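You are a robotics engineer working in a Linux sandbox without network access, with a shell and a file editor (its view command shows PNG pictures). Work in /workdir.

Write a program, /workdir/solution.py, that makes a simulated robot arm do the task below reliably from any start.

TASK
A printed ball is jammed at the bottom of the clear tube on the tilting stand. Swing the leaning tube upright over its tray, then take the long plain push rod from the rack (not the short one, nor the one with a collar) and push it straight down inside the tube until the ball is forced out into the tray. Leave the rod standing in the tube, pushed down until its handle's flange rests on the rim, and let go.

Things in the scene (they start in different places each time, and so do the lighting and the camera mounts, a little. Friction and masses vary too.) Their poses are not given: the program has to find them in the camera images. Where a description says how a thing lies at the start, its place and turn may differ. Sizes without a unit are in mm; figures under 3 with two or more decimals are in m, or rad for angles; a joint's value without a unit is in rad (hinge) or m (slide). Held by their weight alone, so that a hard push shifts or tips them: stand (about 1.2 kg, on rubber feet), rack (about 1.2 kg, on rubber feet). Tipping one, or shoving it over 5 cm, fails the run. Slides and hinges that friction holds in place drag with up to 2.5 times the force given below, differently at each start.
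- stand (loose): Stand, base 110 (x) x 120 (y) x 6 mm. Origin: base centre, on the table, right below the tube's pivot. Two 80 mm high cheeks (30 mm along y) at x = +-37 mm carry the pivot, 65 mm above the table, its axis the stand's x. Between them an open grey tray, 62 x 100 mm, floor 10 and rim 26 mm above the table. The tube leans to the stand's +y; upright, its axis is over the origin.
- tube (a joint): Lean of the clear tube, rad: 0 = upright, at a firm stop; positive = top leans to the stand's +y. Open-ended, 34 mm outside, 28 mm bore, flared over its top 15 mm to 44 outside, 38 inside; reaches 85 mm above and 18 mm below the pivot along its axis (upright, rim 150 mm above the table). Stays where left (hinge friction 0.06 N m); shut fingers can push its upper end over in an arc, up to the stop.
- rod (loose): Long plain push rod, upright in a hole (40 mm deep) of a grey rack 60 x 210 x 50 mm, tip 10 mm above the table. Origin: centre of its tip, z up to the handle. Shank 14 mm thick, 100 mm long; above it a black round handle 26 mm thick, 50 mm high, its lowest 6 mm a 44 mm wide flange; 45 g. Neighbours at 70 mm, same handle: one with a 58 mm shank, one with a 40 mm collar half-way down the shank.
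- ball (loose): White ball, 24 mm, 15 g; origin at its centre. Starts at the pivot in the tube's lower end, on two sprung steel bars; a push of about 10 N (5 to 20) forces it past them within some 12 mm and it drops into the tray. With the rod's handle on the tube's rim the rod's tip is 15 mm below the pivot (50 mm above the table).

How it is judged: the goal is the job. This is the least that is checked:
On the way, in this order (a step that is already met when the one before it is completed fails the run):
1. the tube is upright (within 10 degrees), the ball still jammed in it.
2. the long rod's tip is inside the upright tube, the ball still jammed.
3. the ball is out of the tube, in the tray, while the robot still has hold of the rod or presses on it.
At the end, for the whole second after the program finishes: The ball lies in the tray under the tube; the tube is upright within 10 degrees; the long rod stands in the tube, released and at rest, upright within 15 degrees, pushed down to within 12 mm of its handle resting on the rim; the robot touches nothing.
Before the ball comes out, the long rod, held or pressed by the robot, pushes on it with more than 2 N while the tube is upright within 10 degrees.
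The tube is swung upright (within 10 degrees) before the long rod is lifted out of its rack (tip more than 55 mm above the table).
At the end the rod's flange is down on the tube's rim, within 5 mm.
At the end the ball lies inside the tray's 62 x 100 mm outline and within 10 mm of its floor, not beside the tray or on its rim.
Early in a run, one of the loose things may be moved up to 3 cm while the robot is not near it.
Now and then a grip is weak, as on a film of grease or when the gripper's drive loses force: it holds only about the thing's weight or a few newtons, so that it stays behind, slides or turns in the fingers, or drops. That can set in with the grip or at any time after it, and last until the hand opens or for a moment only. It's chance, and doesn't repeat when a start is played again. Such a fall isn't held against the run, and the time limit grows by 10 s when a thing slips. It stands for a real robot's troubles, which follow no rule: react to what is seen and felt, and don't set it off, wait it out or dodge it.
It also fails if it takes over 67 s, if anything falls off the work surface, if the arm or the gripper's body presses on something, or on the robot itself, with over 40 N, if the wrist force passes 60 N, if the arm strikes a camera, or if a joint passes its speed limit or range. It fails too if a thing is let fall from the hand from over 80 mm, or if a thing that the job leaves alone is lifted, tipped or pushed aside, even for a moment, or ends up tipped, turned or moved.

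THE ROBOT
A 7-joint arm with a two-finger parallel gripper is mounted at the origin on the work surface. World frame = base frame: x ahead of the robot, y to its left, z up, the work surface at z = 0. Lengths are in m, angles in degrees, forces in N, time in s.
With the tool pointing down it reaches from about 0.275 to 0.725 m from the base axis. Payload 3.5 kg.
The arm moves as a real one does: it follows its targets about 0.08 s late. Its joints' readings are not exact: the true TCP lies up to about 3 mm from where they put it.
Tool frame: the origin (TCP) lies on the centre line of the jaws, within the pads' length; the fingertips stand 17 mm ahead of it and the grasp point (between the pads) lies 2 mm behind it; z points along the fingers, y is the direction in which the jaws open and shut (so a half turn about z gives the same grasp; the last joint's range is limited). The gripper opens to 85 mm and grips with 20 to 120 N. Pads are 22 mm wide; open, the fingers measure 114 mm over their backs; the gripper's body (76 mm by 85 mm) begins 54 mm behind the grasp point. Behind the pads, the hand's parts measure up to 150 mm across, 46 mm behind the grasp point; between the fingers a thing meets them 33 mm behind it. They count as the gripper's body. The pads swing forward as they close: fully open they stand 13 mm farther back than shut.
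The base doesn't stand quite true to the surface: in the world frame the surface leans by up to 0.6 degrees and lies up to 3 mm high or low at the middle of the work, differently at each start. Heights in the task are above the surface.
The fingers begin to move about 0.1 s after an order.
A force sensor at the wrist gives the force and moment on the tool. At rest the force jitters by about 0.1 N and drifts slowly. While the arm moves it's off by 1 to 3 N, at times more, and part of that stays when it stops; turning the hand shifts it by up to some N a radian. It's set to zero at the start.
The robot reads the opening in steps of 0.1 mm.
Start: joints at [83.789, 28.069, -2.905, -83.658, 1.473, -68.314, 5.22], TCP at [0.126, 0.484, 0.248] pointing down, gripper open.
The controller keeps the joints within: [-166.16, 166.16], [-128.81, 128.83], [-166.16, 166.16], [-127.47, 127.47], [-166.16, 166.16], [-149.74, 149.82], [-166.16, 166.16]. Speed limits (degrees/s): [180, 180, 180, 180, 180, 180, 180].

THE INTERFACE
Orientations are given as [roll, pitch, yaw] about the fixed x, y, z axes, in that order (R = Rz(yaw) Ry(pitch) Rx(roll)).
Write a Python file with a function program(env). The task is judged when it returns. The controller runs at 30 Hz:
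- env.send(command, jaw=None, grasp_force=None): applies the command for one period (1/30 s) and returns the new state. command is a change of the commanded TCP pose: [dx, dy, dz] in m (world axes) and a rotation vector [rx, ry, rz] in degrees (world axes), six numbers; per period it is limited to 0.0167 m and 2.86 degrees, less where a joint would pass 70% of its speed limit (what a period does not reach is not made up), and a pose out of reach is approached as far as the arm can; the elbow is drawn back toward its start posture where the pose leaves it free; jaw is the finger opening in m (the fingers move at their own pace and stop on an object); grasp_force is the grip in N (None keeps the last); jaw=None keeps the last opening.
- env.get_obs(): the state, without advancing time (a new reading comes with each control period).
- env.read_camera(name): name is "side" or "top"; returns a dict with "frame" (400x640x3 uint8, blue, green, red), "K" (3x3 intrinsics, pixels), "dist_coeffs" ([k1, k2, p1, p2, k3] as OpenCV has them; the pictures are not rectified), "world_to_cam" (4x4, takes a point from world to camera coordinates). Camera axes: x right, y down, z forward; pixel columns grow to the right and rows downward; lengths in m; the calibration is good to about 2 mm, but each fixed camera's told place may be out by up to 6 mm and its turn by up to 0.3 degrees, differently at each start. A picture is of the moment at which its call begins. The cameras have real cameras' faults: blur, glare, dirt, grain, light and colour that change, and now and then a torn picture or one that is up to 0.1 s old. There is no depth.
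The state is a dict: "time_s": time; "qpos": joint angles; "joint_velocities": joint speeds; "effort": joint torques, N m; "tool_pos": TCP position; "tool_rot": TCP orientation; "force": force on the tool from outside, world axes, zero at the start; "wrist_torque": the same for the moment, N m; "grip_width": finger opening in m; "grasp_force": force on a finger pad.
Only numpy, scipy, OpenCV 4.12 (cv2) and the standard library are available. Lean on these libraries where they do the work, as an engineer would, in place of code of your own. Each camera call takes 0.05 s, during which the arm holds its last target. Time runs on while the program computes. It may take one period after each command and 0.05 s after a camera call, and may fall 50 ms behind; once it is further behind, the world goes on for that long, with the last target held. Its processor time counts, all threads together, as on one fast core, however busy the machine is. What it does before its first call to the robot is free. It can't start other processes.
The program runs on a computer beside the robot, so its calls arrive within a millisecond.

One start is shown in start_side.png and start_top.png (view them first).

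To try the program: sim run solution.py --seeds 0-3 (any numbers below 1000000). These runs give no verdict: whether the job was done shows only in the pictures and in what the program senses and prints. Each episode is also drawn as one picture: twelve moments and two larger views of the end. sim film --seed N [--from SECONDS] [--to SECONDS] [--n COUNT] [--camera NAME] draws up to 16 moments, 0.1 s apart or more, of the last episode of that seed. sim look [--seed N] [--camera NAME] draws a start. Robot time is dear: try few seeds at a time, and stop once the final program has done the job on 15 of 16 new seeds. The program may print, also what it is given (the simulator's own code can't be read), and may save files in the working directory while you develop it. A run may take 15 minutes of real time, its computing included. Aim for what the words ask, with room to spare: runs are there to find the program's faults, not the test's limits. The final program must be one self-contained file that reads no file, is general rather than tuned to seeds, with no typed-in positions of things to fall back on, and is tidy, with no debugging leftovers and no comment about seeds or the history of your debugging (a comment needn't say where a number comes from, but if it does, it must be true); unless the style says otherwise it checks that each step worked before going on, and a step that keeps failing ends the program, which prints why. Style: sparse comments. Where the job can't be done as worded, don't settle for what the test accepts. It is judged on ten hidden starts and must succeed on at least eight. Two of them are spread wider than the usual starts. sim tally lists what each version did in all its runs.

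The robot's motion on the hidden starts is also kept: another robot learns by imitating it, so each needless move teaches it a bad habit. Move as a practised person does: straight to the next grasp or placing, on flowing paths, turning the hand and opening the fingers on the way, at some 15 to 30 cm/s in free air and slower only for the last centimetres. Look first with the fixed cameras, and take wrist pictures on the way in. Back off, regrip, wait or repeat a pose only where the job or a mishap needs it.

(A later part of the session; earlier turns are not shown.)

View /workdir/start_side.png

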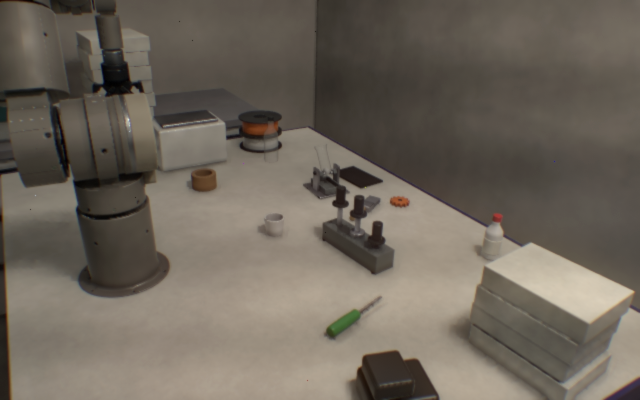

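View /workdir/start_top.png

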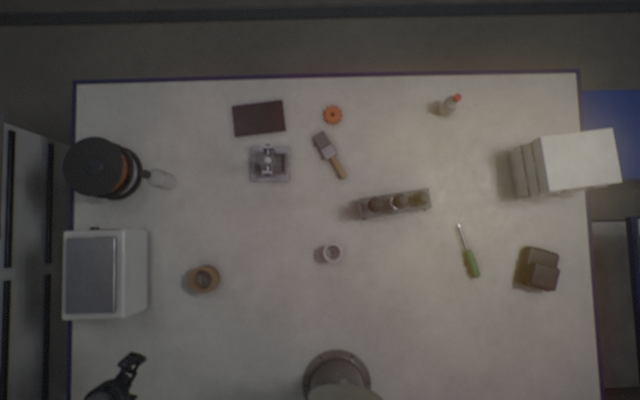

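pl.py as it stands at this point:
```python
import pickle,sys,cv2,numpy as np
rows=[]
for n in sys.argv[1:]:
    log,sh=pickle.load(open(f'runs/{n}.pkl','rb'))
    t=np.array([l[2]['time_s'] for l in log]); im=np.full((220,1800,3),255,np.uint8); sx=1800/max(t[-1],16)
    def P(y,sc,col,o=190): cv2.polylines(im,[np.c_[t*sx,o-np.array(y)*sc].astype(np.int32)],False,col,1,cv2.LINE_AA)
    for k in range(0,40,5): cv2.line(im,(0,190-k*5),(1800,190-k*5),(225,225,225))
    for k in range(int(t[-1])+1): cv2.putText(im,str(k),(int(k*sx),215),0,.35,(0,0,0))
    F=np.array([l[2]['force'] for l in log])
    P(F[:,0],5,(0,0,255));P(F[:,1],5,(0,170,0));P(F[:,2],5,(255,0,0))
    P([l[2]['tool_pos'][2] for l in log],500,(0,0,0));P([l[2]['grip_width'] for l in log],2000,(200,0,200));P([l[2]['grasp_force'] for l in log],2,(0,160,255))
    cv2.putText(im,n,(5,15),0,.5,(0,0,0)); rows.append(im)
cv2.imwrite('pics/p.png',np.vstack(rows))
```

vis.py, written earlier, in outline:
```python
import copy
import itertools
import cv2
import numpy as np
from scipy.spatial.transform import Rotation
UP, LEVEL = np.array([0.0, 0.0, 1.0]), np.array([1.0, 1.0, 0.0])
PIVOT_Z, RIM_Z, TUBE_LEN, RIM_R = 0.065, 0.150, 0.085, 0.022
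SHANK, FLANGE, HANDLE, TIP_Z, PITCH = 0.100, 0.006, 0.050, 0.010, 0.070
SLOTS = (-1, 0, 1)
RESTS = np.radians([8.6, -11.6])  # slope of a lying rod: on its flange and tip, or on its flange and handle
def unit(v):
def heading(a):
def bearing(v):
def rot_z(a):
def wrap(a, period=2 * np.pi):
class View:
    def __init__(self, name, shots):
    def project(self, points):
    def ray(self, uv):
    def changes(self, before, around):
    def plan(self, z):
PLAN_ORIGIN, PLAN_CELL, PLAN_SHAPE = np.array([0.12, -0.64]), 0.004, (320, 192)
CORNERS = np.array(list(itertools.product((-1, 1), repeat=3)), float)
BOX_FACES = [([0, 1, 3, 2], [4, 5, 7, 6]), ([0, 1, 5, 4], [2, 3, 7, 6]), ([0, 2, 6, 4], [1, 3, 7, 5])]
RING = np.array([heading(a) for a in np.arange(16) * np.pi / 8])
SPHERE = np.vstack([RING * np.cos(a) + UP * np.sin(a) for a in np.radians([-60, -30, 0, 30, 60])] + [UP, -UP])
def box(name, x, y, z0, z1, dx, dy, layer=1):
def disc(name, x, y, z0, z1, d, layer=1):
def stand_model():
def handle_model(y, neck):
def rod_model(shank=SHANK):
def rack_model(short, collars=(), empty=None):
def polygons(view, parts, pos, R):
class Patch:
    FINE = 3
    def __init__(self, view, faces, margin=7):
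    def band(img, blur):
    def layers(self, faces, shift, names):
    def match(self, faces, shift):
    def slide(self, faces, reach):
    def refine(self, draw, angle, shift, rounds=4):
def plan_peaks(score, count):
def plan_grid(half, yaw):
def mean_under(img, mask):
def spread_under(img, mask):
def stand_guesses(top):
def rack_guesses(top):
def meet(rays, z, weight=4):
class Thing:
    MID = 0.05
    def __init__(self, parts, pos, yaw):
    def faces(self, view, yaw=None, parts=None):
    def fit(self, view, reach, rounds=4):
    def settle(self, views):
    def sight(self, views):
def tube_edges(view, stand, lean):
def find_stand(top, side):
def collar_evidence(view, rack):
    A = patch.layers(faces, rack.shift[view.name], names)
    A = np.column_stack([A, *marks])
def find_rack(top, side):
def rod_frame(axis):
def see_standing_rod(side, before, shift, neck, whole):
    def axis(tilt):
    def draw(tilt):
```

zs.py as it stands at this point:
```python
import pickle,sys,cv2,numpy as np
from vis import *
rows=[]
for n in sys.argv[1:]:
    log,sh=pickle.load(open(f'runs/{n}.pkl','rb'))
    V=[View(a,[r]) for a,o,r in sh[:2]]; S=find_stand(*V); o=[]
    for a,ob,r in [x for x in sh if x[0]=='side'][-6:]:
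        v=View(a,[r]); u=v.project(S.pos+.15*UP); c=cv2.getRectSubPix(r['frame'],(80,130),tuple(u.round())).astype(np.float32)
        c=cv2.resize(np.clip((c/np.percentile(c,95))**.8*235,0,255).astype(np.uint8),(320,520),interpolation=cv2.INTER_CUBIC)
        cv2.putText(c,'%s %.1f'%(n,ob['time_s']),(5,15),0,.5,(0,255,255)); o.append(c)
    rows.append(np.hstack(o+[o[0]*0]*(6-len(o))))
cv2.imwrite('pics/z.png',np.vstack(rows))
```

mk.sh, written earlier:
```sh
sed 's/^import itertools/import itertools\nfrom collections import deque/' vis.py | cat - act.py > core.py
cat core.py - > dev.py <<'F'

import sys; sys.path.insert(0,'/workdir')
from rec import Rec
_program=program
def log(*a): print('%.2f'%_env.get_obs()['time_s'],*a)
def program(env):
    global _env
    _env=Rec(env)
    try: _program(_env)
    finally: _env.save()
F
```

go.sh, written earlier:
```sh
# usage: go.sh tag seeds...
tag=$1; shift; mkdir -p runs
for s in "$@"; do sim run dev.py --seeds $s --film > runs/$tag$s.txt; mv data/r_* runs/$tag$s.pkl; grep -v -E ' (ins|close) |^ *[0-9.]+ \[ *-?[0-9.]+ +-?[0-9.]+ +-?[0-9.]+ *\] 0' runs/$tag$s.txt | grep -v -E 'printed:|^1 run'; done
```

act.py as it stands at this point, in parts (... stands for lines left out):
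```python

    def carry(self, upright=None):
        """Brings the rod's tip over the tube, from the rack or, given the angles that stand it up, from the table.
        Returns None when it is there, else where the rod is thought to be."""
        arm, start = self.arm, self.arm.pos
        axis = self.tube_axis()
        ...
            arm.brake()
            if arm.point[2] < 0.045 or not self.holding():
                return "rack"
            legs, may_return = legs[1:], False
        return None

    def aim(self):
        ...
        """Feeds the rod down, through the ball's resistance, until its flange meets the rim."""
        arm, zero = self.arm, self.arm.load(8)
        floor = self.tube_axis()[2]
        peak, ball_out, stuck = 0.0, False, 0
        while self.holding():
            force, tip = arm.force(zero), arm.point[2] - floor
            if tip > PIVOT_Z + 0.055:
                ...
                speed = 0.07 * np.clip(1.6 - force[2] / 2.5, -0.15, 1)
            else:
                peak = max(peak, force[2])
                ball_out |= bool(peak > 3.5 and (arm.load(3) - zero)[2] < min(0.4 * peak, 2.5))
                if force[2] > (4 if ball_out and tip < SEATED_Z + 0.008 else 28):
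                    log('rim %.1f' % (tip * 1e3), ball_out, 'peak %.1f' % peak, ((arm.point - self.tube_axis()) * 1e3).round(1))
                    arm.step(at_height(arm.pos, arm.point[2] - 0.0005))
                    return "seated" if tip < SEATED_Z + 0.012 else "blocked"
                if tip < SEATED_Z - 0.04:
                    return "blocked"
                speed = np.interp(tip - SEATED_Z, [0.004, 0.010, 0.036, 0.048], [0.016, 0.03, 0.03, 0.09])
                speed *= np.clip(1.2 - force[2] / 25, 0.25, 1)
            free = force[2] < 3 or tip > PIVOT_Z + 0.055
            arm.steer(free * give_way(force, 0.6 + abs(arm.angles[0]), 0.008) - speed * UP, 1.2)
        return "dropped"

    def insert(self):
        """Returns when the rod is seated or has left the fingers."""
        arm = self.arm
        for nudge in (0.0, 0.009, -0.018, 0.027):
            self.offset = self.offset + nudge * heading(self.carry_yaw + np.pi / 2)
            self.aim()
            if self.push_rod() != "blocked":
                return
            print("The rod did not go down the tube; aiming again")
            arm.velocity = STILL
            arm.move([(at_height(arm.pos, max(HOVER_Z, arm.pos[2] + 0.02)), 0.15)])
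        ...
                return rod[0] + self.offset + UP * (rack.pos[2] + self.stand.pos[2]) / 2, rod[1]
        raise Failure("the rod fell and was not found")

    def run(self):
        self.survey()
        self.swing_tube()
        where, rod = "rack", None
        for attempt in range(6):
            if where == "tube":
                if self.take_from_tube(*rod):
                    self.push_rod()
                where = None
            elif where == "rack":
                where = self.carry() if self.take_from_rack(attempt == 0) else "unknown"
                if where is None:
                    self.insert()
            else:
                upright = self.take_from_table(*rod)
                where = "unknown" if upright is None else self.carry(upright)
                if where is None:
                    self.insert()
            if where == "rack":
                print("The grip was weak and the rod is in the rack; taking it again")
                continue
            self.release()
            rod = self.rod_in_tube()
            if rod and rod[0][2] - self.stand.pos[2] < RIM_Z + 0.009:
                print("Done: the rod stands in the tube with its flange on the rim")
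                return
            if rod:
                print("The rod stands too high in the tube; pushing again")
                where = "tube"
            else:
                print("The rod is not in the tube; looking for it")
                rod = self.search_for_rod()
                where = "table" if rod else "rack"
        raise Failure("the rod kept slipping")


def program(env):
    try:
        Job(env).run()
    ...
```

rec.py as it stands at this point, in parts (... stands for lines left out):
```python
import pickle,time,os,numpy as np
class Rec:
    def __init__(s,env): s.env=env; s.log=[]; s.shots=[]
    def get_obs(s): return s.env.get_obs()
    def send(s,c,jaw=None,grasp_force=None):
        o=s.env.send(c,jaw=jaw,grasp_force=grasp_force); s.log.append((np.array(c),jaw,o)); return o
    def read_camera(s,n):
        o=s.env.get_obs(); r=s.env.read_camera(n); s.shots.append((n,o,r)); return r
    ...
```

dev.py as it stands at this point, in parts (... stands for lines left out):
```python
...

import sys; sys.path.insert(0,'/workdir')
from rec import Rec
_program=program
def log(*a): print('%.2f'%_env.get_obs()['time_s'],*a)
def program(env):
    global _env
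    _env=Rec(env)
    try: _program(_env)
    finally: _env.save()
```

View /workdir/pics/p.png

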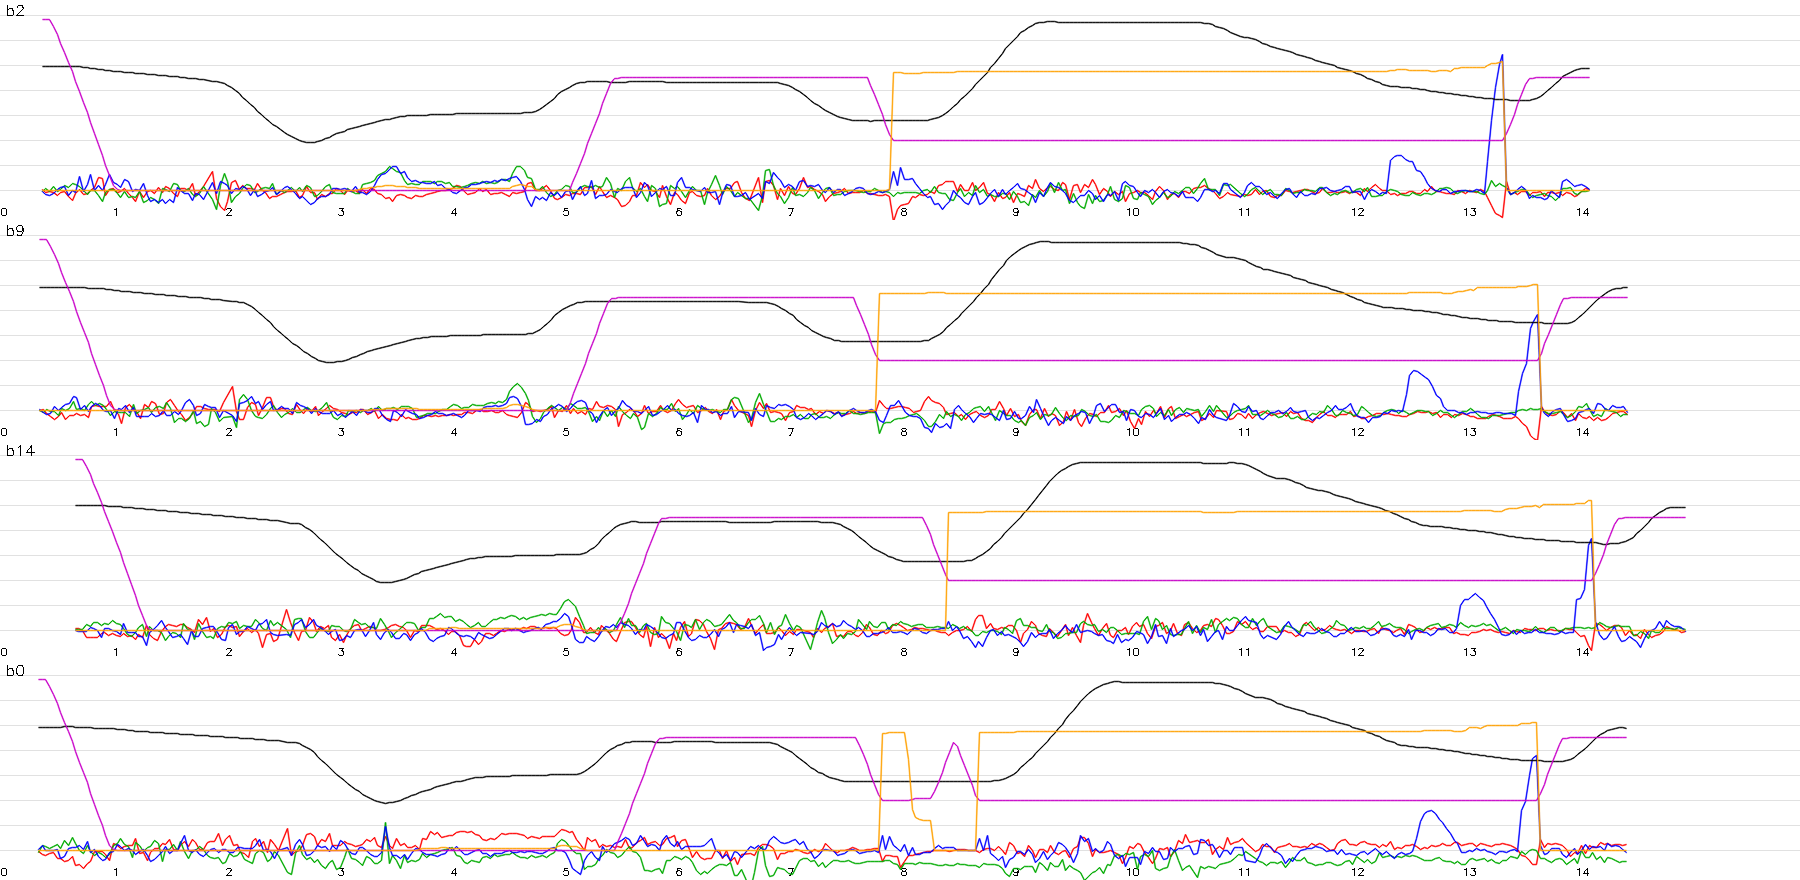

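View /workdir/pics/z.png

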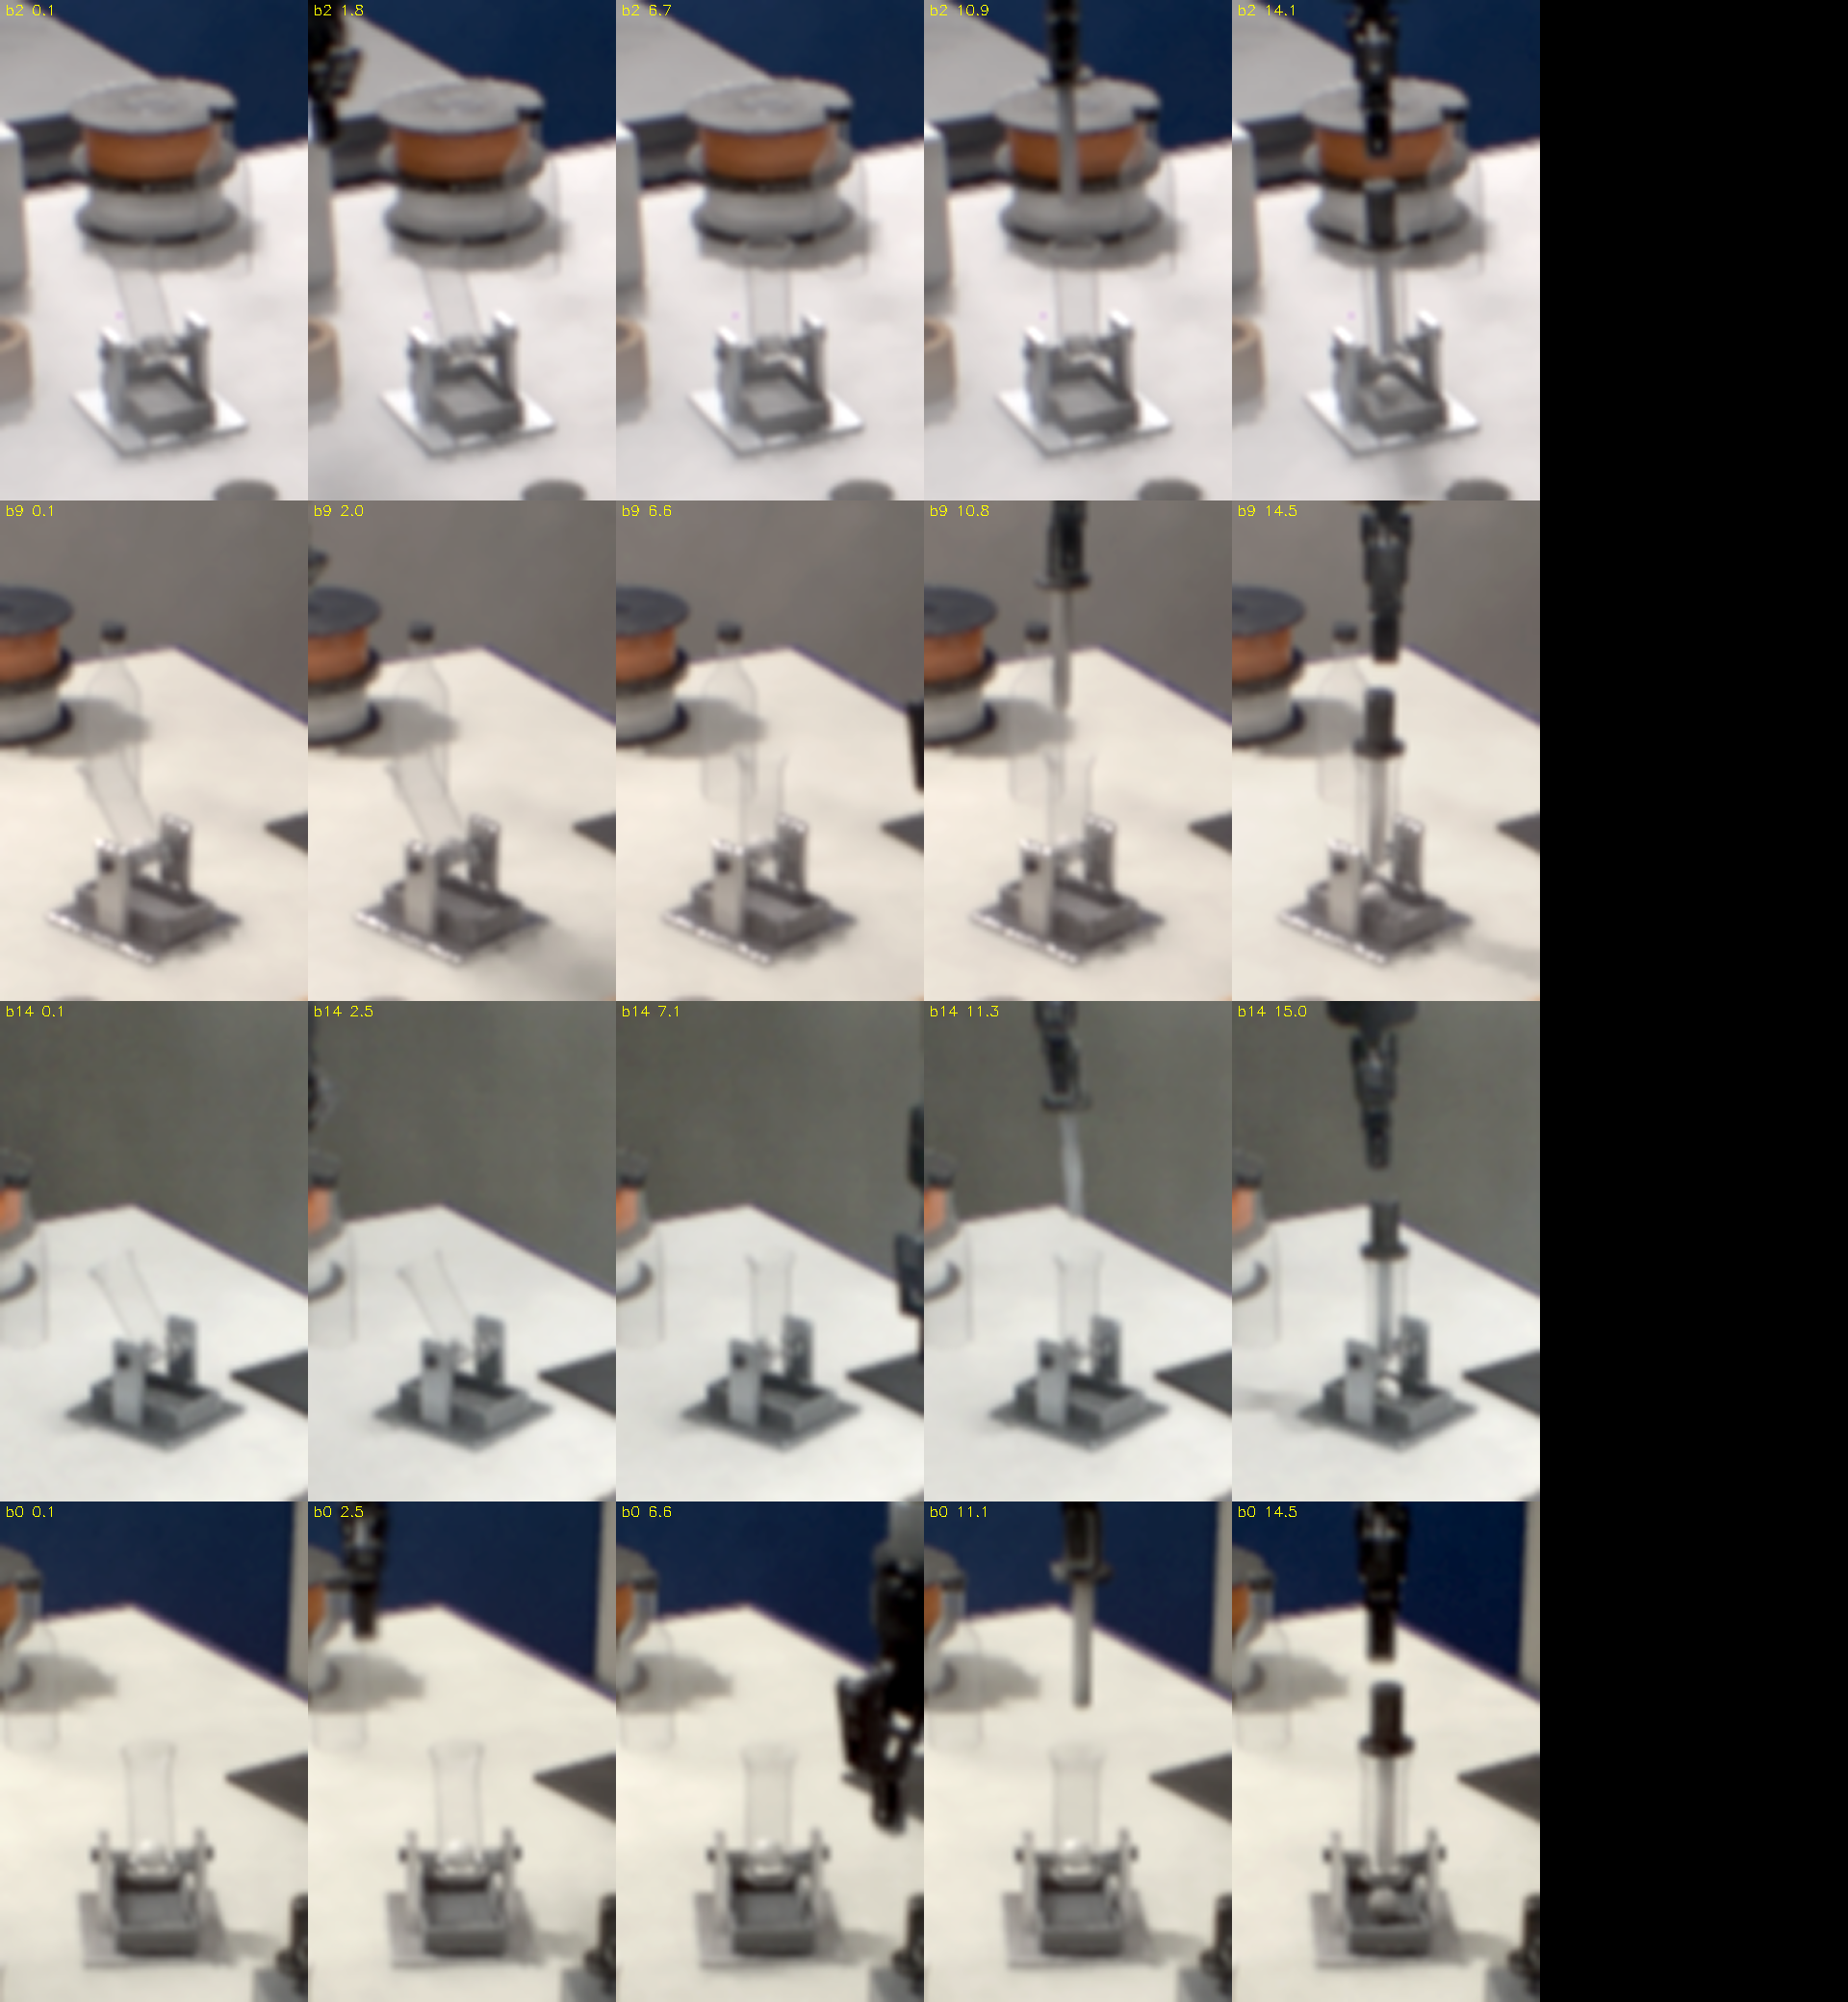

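```bash
cd /workdir; python3 - <<'E'
import pickle,numpy as np
log,sh=pickle.load(open('runs/b0.pkl','rb'))
for c,j,o in log:
    if 3.25<o['time_s']<3.55: print(o['time_s'],o['tool_pos'].round(3),o['force'].round(1),o['wrist_torque'].round(2),o['grasp_force'])
a=open('act.py').read()
a=a.replace('''        peak, ball_out, stuck = 0.0, False, 0
''','''        peak, touched, ball_out, stuck = 0.0, None, False, 0
''')
a=a.replace('''                ball_out |= bool(peak > 3.5 and (arm.load(3) - zero)[2] < min(0.4 * peak, 2.5))
                if force[2] > (4 if ball_out and tip < SEATED_Z + 0.008 else 28):
''','''                if touched is None and (arm.load(2) - zero)[2] > 3:
                    touched = tip
                ball_out |= touched is not None and (arm.load(3) - zero)[2] < min(0.4 * peak, 2.5) and tip < touched - 0.005
                at_rim = ball_out and tip < touched - 0.019 and tip < SEATED_Z + 0.012
                if force[2] > (4 if at_rim else 28):
''').replace("arm.step(at_height(arm.pos, arm.point[2] - 0.0005))","arm.step(at_height(arm.pos, arm.point[2] + 0.0006))")
a=a.replace('''                speed = np.interp(tip - SEATED_Z, [0.004, 0.010, 0.036, 0.048], [0.016, 0.03, 0.03, 0.09])
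''','''                to_rim = tip - touched + 0.025 if ball_out else tip - SEATED_Z
                speed = np.interp(to_rim, [0.003, 0.008, 0.036, 0.048], [0.016, 0.03, 0.03, 0.09])
''')
a=a.replace("ball_out, 'peak","ball_out, touched, 'peak")
a=a.replace('''        """Returns when the rod is seated or has left the fingers."""''','''        """True once the rod feels seated, False if it has left the fingers."""''')
a=a.replace('''            if self.push_rod() != "blocked":
                return
''','''            outcome = self.push_rod()
            if outcome != "blocked":
                return outcome == "seated"
''')
i=a.index("    def run(self)");j=a.index("def program")
a=a[:i]+'''    def run(self):
        self.survey()
        self.swing_tube()
        where, rod = "rack", None
        for attempt in range(6):
            if where == "tube":
                seated = self.take_from_tube(*rod) and self.push_rod() == "seated"
            else:
                if where == "rack":
                    where = self.carry() if self.take_from_rack(attempt == 0) else "unknown"
                else:
                    upright = self.take_from_table(*rod)
                    where = "unknown" if upright is None else self.carry(upright)
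                if where == "rack":
                    print("The grip was weak and the rod is in the rack; taking it again")
                    continue
                seated = where == "hand" and self.insert()
            self.release()
            rod = self.rod_in_tube()
            if rod and seated and rod[0][2] - self.stand.pos[2] < RIM_Z + 0.017:
                print("Done: the rod stands in the tube with its flange on the rim")
                return
            if rod:
                print("The rod stands in the tube but is not pushed home; taking it again")
                where = "tube"
            else:
                print("The rod is not in the tube; looking for it")
                rod = self.search_for_rod()
                where = "table" if rod else "rack"
        raise Failure("the rod kept slipping")


'''+a[j:]
a=a.replace("Returns None when it is there, else where the rod is thought to be.","Returns where the rod is then thought to be.").replace('''may_return = legs[1:], False
        return None''','''may_return = legs[1:], False
        return "hand"''')
open('act.py','w').write(a)
r=open('rec.py').read()
r=r.replace("def __init__(s,env):","def __init__(s,env,drop=None): s.drop=drop; s.n=None; s.held=0; s.init(env)\n    def init(s,env):")
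r=r.replace("        o=s.env.send(","""        if s.drop is not None and s.log:
            o=s.log[-1][2]; s.held=s.held+1 if .02<o['grip_width']<.03 else 0
            if s.n is None and s.held>10 and s.drop(o): s.n=0; print('FORCED DROP',o['time_s'],o['tool_pos'].round(3))
            if s.n is not None:
                s.n+=1
                if s.n<=2: jaw=.031
        o=s.env.send(""")
open('rec.py','w').write(r)
E
sed -i 's/_env=Rec(env)/_env=Rec(env,DROP)/; s/^_program=program/_program=program\nDROP=None/' mk.sh
cat > drop.sh <<'E'
sh mk.sh; sed -i "s/^DROP=None/DROP=lambda o: $1/" dev.py; shift; sh go.sh "$@"; sh mk.sh
E
sed -i 's/s.n<=2: jaw=.031/s.n<=8: jaw=.033/' rec.py
sh drop.sh "o['tool_pos'][1]>-.03" d 4 6 8
```

```text
3.2583 [0.597 0.154 0.107] [ 2.1 -1.3 -0.1] [-0.03 -0.04 -0.02] 0.0
3.2917 [0.596 0.153 0.103] [ 1.7 -1.7 -0.9] [-0.05 -0.05 -0.02] 0.0
3.325 [0.595 0.151 0.099] [ 2.5 -2.7 -1.2] [-0.03 -0.06 -0.01] 0.0
3.3583 [0.593 0.149 0.096] [ 0.9 -2.7 -1.3] [-0.04 -0.03 -0.01] 0.0
3.3917 [0.592 0.146 0.094] [ 0.4 -2.  -0.6] [-0.05 -0.04 -0.01] 0.0
3.425 [0.591 0.143 0.094] [2.6 5.6 4.6] [ 1.09 -0.27 -0.15] 0.0
3.4583 [0.59  0.141 0.095] [ 0.9 -2.8  0.4] [-0.16 -0.05 -0.01] 0.0
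3.4917 [0.589 0.139 0.096] [ 0.2 -1.2 -1. ] [-0.07  0.04 -0.02] 0.0
3.525 [0.589 0.138 0.098] [ 2.2 -2.1 -1. ] [-0.09 -0.09 -0.  ] 0.0
seed 4: ran (30.87 s, 0.62 s of it while the program computed)
  peaks (forces smoothed over 0.04 s; joint_speed as a share of its limit): {'wrist_N': 9.19, 'joint_speed': 0.71}
    0.28 survey [ 0.544  0.178 -0.   ] -16.0 [ 0.648 -0.186 -0.   ] -7.0 1 {-1: -0.17, 0: 1.64}
    2.19 glance [ 0.4  0.1 -0. ]
    4.66 stop -0.7 [-0.2 -0.2 -0.2 -0.1  0.8  2.1  2.3  2.6] max 1.6 lift 0.2 n 7
    Swinging the tube: its rim was missed
    5.71 glance [-1. -5.  0.]
    5.94 MOVED [-0.0008 -0.0038 -0.    ] -0.4183154909870512
    8.18 stop 4.3 [-0.1 -0.1 -0.   0.  -0.1  0.1  1.4  2.7] max 0.0 lift 0.0 n 2
    10.16 glance [0.1 0.6 0. ]
    11.46 closed 0.024752 58.72425377368927 [-0. -0.  0.] 3 [-0.   0.2  0.3]
    FORCED DROP 13.225 [ 0.59  -0.022  0.334]
    14.34 in tube None
    14.49 in tube None
    The rod is not in the tube; looking for it
    17.62 in rack -0.12692627
    18.07 lying [(np.float32(0.1), array([0.694, 0.041, 0.022]), array([ 0.87,  0.44, -0.2 ])), (np.float32(0.1), array([0.695, 0.041, 0.022]), array([ 0.86,  0.46, -0.2 ])), (np.float32(0.1), array([0.694, 0.042, 0.022]), array([0.88, 0.45, 0.15])), (np.float32(0.09), array([0.695, 0.04 , 0.022]), array([0.85, 0.51, 0.15]))]
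    18.07 table [10. 27.] [-92. -27.]
    22.90 closed 0.024276000000000002 58.43343257904053 [-0.2  0.3  0. ] 3 [-0.8  0.7 -3. ]
    25.58 aim [ 45.4 -22.9   5.2] -18.0 lean 0.0
    28.55 rim 54.9 True 0.0804325492403403 peak 7.6 [-1.5 -4.6 54.9]
    29.57 in tube (array([ -3.5,   1.8, 153.5]), np.float64(0.8))
    Done: the rod stands in the tube with its flange on the rim
seed 4 drawn, picture: /workdir/pics/film_32_4.png
seed 6: ran (26.07 s, 0.7 s of it while the program computed)
  peaks (forces smoothed over 0.04 s; joint_speed as a share of its limit): {'wrist_N': 12.12, 'joint_speed': 0.73}
    0.33 survey [0.523 0.135 0.001] 9.0 [ 0.518 -0.232  0.001] 34.0 -1 {0: -0.05, 1: 1.23}
    2.02 glance [-0.5 -1.2  0. ]
    4.32 stop 2.2 [1.3 1.3 1.3 1.3 1.4 1.4 2.5 3.4] max 1.5 lift 0.0 n 40
    6.03 glance [0.1 0.1 0. ]
    7.47 closed 0.024752 58.268789649009705 [-0.9 -1.7  0. ] 8 [-0.7 -0.9  0.5]
    FORCED DROP 9.1333 [ 0.519 -0.023  0.335]
    10.25 in tube None
    10.40 in tube None
    The rod is not in the tube; looking for it
    13.40 in rack -0.071805716
    13.87 lying [(np.float32(0.17), array([ 0.62 , -0.012,  0.022]), array([0.97, 0.18, 0.15])), (np.float32(0.16), array([ 0.62 , -0.012,  0.022]), array([0.97, 0.18, 0.15])), (np.float32(0.15), array([ 0.619, -0.012,  0.022]), array([ 0.97,  0.17, -0.2 ])), (np.float32(0.15), array([ 0.619, -0.012,  0.022]), array([ 0.97,  0.16, -0.2 ]))]
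    13.87 table [10. 10.] [-71. -27.]
    18.83 closed 0.0238 59.51558406755794 [-0. -0.  0.] 3 [-0.1 -0.2  0.7]
    21.22 aim [ 2.2 -1.1 -1.6] -0.9 lean 0.0
    23.78 rim 50.7 True 0.07571847316190558 peak 7.7 [-0.9 -3.6 50.7]
    24.77 in tube (array([ -2.6,   1.3, 150.4]), np.float64(0.4))
    Done: the rod stands in the tube with its flange on the rim
seed 6 drawn, picture: /workdir/pics/film_33_6.png
seed 8: stopped at 53.88 s: the force at the wrist passed 60 N (53.88 s, 2.16 s of it while the program computed)
  peaks (forces smoothed over 0.04 s; joint_speed as a share of its limit): {'wrist_N': 66.61, 'joint_speed': 0.74}
    0.32 survey [ 0.452  0.174 -0.001] -3.0 [ 0.439 -0.226 -0.001] -1.0 0 {-1: -0.2, 1: 0.85}
    1.90 glance [-0.  -0.8 -0. ]
    3.93 stop 6.8 [0.9 1.  0.9 1.  1.  1.  1.5 3. ] max 4.1 lift 0.0 n 34
    6.05 glance [-0.1  0.   0. ]
    7.48 closed 0.024752 58.19189429283142 [-1.7 -0.8  0. ] 9 [-0.7 -0.3  1.4]
    FORCED DROP 9.35 [ 0.445 -0.028  0.335]
    10.47 in tube None
    10.62 in tube None
    The rod is not in the tube; looking for it
    13.55 in rack -0.26178938
    14.02 lying [(np.float32(0.18), array([0.35 , 0.035, 0.022]), array([-0.8 , -0.56, -0.2 ])), (np.float32(0.18), array([0.348, 0.034, 0.022]), array([-0.8 , -0.58,  0.15])), (np.float32(0.17), array([0.351, 0.032, 0.022]), array([-0.84, -0.5 , -0.2 ])), (np.float32(0.17), array([0.35 , 0.031, 0.022]), array([-0.85, -0.51,  0.15]))]
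    14.02 table [-35.  35.] [ 67. 156.]
    18.05 closed 0.024395 57.656636238098145 [0. 0. 0.] 3 [-0.1 -0.1  0.8]
    21.30 aim [21.9 -9.6 33.7] 18.5 lean 0.0
    24.00 rim 74.5 True 0.09880572636156731 peak 28.6 [ 1.5 -4.4 74.5]
    The rod did not go down the tube; aiming again
    25.08 aim [-16.4   7.2 -19.2] -9.3 lean 0.0
    The rod did not go down the tube; aiming again
    26.27 aim [ 23.3 -10.2   2.2] 16.0 lean 0.0
    29.00 rim 53.4 True 0.06277186322842389 peak 29.9 [ 5.5 -2.5 53.4]
    30.02 in tube None
    30.17 in tube None
    The rod is not in the tube; looking for it
    32.77 in rack -0.26013622
    33.27 lying [(np.float32(0.18), array([ 0.405, -0.031,  0.022]), array([-0.61,  0.77,  0.15])), (np.float32(0.17), array([ 0.41 , -0.026,  0.022]), array([-0.76,  0.63,  0.15])), (np.float32(0.17), array([ 0.407, -0.028,  0.022]), array([-0.69,  0.69, -0.2 ])), (np.float32(0.15), array([ 0.416, -0.014,  0.022]), array([-0.96,  0.23,  0.15]))]
    33.27 table [ 35. 128.] [-46. -24.]
    38.08 in tube None
    38.23 in tube None
    The rod is not in the tube; looking for it
    40.90 in rack -0.25642508
    41.40 lying [(np.float32(0.15), array([ 0.4  , -0.074,  0.022]), array([-0.61,  0.78,  0.15])), (np.float32(0.15), array([ 0.363, -0.03 ,  0.022]), array([ 0.66, -0.74,  0.15])), (np.float32(0.15), array([ 0.362, -0.031,  0.022]), array([ 0.68, -0.72,  0.15])), (np.float32(0.14), array([ 0.409, -0.072,  0.022]), array([-0.82,  0.56,  0.15]))]
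    41.40 table [ 35. 128.] [-46. -24.]
    46.35 in tube None
    46.50 in tube (array([  7.2,  -3.2, 189.9]), np.float64(13.0))
    The rod is not in the tube; looking for it
    49.30 in rack -0.2550414
    49.77 lying [(np.float32(0.14), array([ 0.406, -0.098,  0.022]), array([-0.96, -0.25,  0.15])), (np.float32(0.14), array([ 0.398, -0.12 ,  0.022]), array([-0.71,  0.69,  0.15])), (np.float32(0.14), array([ 0.409, -0.104,  0.022]), array([-0.99, -0.04,  0.15])), (np.float32(0.13), array([ 0.4  , -0.117,  0.022]), array([-0.82,  0.55,  0.15]))]
    49.77 table [-35.  15.] [ 46. 156.]
seed 8 drawn, picture: /workdir/pics/film_34_8.png
```

View /workdir/pics/film_34_8.png

```bash
cd /workdir; python3 pl.py d4 d6 d8; cat > t8.py <<'E'
import pickle,cv2,numpy as np
from vis import *
rows=[]
for n,ps in(('d4',[(15,.694,.041)]),('d6',[(11,.62,-.012)]),('d8',[(11,.35,.035),(31,.405,-.031),(39,.38,-.05),(48,.4,-.1)])):
    log,sh=pickle.load(open(f'runs/{n}.pkl','rb'))
    for t,x,y in ps:
        o=[]
        for c in('top','side'):
            v=View(c,[r for a,ob,r in sh if a==c and ob['time_s']>t+1][:3]); cr=cv2.getRectSubPix(v.colour,(100,100),tuple(v.project([x,y,.02]).round()))
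            o.append(cv2.resize(np.clip(cr*230/np.percentile(cr,90),0,255).astype(np.uint8),(320,320),interpolation=cv2.INTER_CUBIC))
        rows.append(np.vstack(o))
o=[]
for n,ts in(('d4',[25]),('d6',[21]),('d8',[21,24.9,26.1,29.8])):
    log,sh=pickle.load(open(f'runs/{n}.pkl','rb'))
    for t in ts:
        a,ob,r=[x for x in sh if x[1]['time_s']>t][0]; v=View(a,[r]); cr=cv2.getRectSubPix(v.colour,(110,140),tuple(v.project(ob['tool_pos']-.08*UP).round()))
        o.append(cv2.resize(np.clip(cr*230/np.percentile(cr,90),0,255).astype(np.uint8),(320,407),interpolation=cv2.INTER_CUBIC))
cv2.imwrite('pics/a.png',np.vstack([np.hstack(rows),np.hstack(o)]))
for n in('d4','d6','d8'):
    log,sh=pickle.load(open(f'runs/{n}.pkl','rb')); q=np.array([l[2]['qpos'] for l in log]); print(n,q.min(0).round(),q.max(0).round())
log,sh=pickle.load(open(f'runs/d4.pkl','rb')); S=find_stand(*[View(a,[r]) for a,o,r in sh[:2]]); R=rot_z(-S.yaw)
for c,j,o in log[::2]:
    if 2.7<o['time_s']<5 or 6.7<o['time_s']<8.3: print(o['time_s'],(R@(o['tool_pos']-S.pos)*1e3).round(),(R@o['force']).round(1),(R@o['wrist_torque']).round(2),round(o['grasp_force'],1))
E
python3 t8.py; python3 zs.py d4
```

View /workdir/pics/a.png

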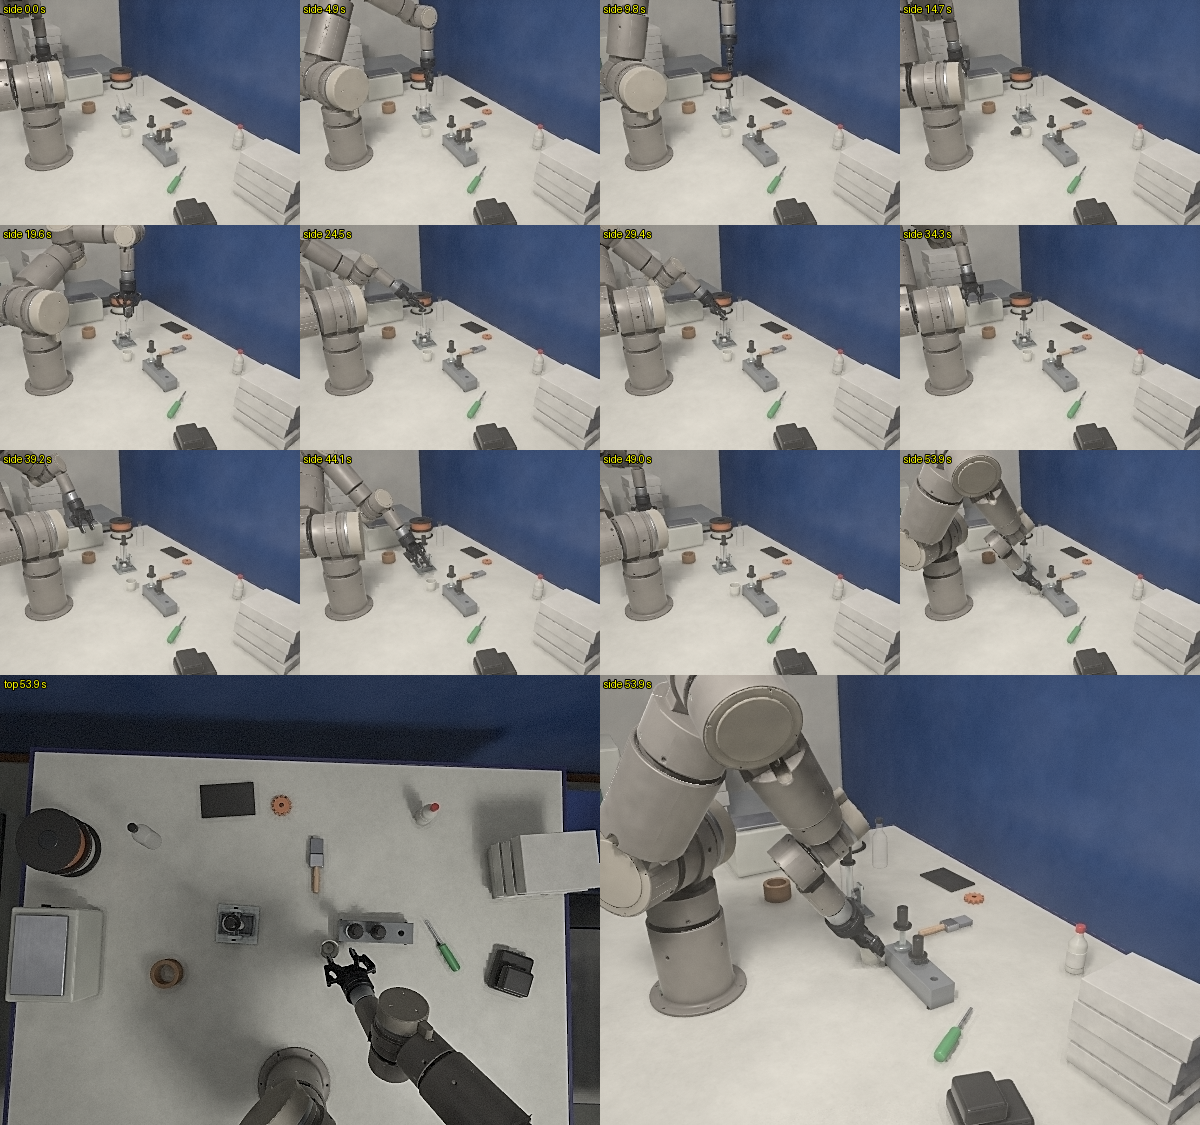

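```text
d4 [ -21.   13.  -92. -104.  -19.  -99.  -11.] [ 93. 122.  20. -31.  56.  13. 100.]
d6 [ -17.   12.  -72. -114.  -13. -100.   -2.] [ 96. 103.  17. -33.  17.   0.  96.]
d8 [ -23.  -37. -149. -128.  -28. -107. -160.] [145.  93.  18. -70. 118.  15.  58.]
2.7583 [ -1. 107. 134.] [-0.4  1.4  1.2] [ 0.07 -0.01  0.  ] 0.0
2.825 [ -1. 106. 123.] [0.2 1.7 0.7] [ 0.05 -0.   -0.01] 0.0
2.8917 [ -1. 105. 113.] [-0.1  2.8  0.9] [ 0.06 -0.    0.  ] 0.0
2.9583 [ -1. 102. 104.] [-0.5  3.8 -0.4] [ 0.07 -0.03 -0.01] 0.0
3.025 [-2. 97. 97.] [-0.5  1.7 -0.9] [ 0.06  0.01 -0.03] 0.0
3.0917 [-1. 93. 95.] [ 1.  11.2  4.3] [ 1.39 -0.17  0.06] 0.0
3.1583 [-1. 88. 96.] [0. 6. 5.] [ 0.72  0.12 -0.09] 0.0
3.225 [-1. 85. 99.] [ 0.9  1.4 -0.9] [-0.03  0.02 -0.03] 0.0
3.2917 [ -0.  82. 105.] [ 1.   1.6 -0. ] [ 0.02 -0.01  0.  ] 0.0
3.3583 [  0.  80. 112.] [1.1 1.9 1.1] [ 0.06 -0.01 -0.02] 0.0
3.425 [  0.  78. 118.] [ 2.8  1.6 -0.3] [ 0.06 -0.04 -0.01] 0.0
3.4917 [  0.  75. 123.] [ 0.6  3.7 -1.3] [ 0.37 -0.09  0.01] 0.7
3.5583 [ -0.  71. 127.] [ 1.8  3.4 -0.7] [ 0.37 -0.18  0.01] 0.8
3.625 [ -0.  66. 131.] [ 0.9  4.1 -1.1] [ 0.38 -0.2   0.01] 0.8
3.6917 [ -0.  61. 135.] [ 0.7  2.5 -1.1] [ 0.34 -0.17  0.01] 0.7
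3.7583 [ -0.  56. 139.] [ 0.7  3.5 -0.8] [ 0.37 -0.14  0.01] 0.7
3.825 [ -0.  51. 142.] [ 1.   2.3 -0.8] [ 0.34 -0.15  0.  ] 0.7
3.8917 [ -0.  46. 145.] [-0.   2.3 -1.8] [ 0.3  -0.09  0.  ] 0.7
3.9583 [ -0.  42. 147.] [ 0.2  1.7 -1.4] [ 0.27 -0.07  0.  ] 0.6
4.025 [ -0.  40. 148.] [ 0.9  2.3 -1.4] [ 0.28 -0.13  0.01] 0.6
4.0917 [ -0.  39. 149.] [ 1.   2.7 -1.2] [ 0.31 -0.13  0.01] 0.6
4.1583 [ -1.  38. 149.] [ 1.   2.1 -0.5] [ 0.33 -0.18  0.02] 0.7
4.225 [ -1.  37. 150.] [ 1.9  3.  -0.6] [ 0.34 -0.21  0.  ] 0.7
4.2917 [ -1.  35. 150.] [ 1.3  2.6 -1.9] [ 0.33 -0.19 -0.  ] 0.7
4.3583 [ -1.  34. 151.] [ 1.1  2.8 -1.3] [ 0.32 -0.16  0.  ] 0.6
4.425 [ -0.  33. 151.] [ 1.2  2.8 -0.8] [ 0.32 -0.14 -0.01] 0.6
4.4917 [ -0.  32. 151.] [ 0.8  2.9 -1.3] [ 0.32 -0.11  0.  ] 0.7
4.5583 [ -0.  30. 151.] [ 0.5  4.4 -1.5] [ 0.54 -0.11  0.01] 1.3
4.625 [ -0.  30. 152.] [ 1.1  5.8 -1. ] [ 0.87 -0.15  0.02] 2.0
4.6917 [ -0.  29. 152.] [1.2 6.3 0.5] [ 1.02 -0.13  0.03] 2.4
4.7583 [ -0.  28. 152.] [0.3 5.8 2. ] [0.98 0.03 0.  ] 2.6
4.825 [ -1.  28. 153.] [ 2.5  5.1 -1.3] [ 0.81 -0.35  0.03] 1.9
4.8917 [ -2.  28. 155.] [ 0.2  5.  -3.8] [ 0.66  0.08 -0.  ] 1.5
4.9583 [ -3.  30. 163.] [-1.2  0.9 -1.5] [ 0.04  0.02 -0.  ] 0.0
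6.7083 [ -0. 104. 117.] [ 0.5  1.4 -0.4] [ 0.05 -0.04 -0.02] 0.0
6.775 [ -1. 103. 107.] [-0.5  2.  -1.9] [ 0.06  0.01 -0.03] 0.0
6.8417 [ -1. 100.  99.] [ 0.8  2.5 -0.7] [ 0.08 -0.03 -0.01] 0.0
6.9083 [-1. 95. 92.] [ 0.9  3.4 -0.5] [ 0.09 -0.01 -0.02] 0.0
6.975 [-2. 87. 90.] [ 1.7  1.3 -1.1] [0.02 0.01 0.  ] 0.0
7.0417 [-0. 82. 92.] [ 0.7  0.4 -0.3] [-0.03 -0.03 -0.01] 0.0
7.1083 [ 1. 80. 96.] [ 0.   1.3 -1.5] [ 0.03 -0.02 -0.01] 0.0
7.175 [  2.  79. 102.] [ 0.2  1.2 -0. ] [ 0.06 -0.01 -0.02] 0.0
7.2417 [  2.  76. 108.] [-0.1  1.3  0.2] [ 0.07  0.   -0.01] 0.0
7.3083 [  2.  73. 114.] [1.9 2.2 1. ] [ 0.06 -0.02 -0.01] 0.0
7.375 [  2.  69. 119.] [-0.   0.6 -0.4] [ 0.05 -0.01 -0.02] 0.0
7.4417 [  2.  65. 123.] [-0.7  1.6 -0.3] [ 0.03 -0.01  0.  ] 0.0
7.5083 [  2.  60. 127.] [0.2 1.1 0.6] [ 0.04 -0.01 -0.03] 0.0
7.575 [  2.  56. 131.] [-0.1  1.3  0.7] [ 0.04 -0.02 -0.01] 0.0
7.6417 [  1.  51. 135.] [-0.4  2.8  0.8] [ 0.05 -0.   -0.02] 0.0
7.7083 [  1.  46. 138.] [1.7 1.8 1.1] [ 0.05 -0.02  0.  ] 0.0
7.775 [  2.  41. 141.] [1.3 0.3 0.4] [ 0.01 -0.   -0.02] 0.0
7.8417 [  2.  37. 143.] [0.6 1.1 0.3] [ 0.02 -0.03 -0.02] 0.0
7.9083 [  1.  34. 144.] [0.3 2.3 0.3] [ 0.02  0.   -0.03] 0.0
7.975 [  1.  33. 144.] [-0.2  1.8 -0.4] [ 0.04 -0.   -0.01] 0.0
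8.0417 [  1.  32. 144.] [ 0.3  1.9 -0.1] [ 0.07 -0.01 -0.01] 0.0
8.1083 [  1.  31. 145.] [ 0.   1.5 -0.6] [ 0.09 -0.   -0.01] 0.1
8.175 [  1.  30. 145.] [ 0.8  4.2 -2.9] [ 0.66 -0.08  0.02] 1.4
8.2417 [  1.  30. 146.] [ 0.8  4.5 -3. ] [ 0.63 -0.07  0.  ] 1.5
```

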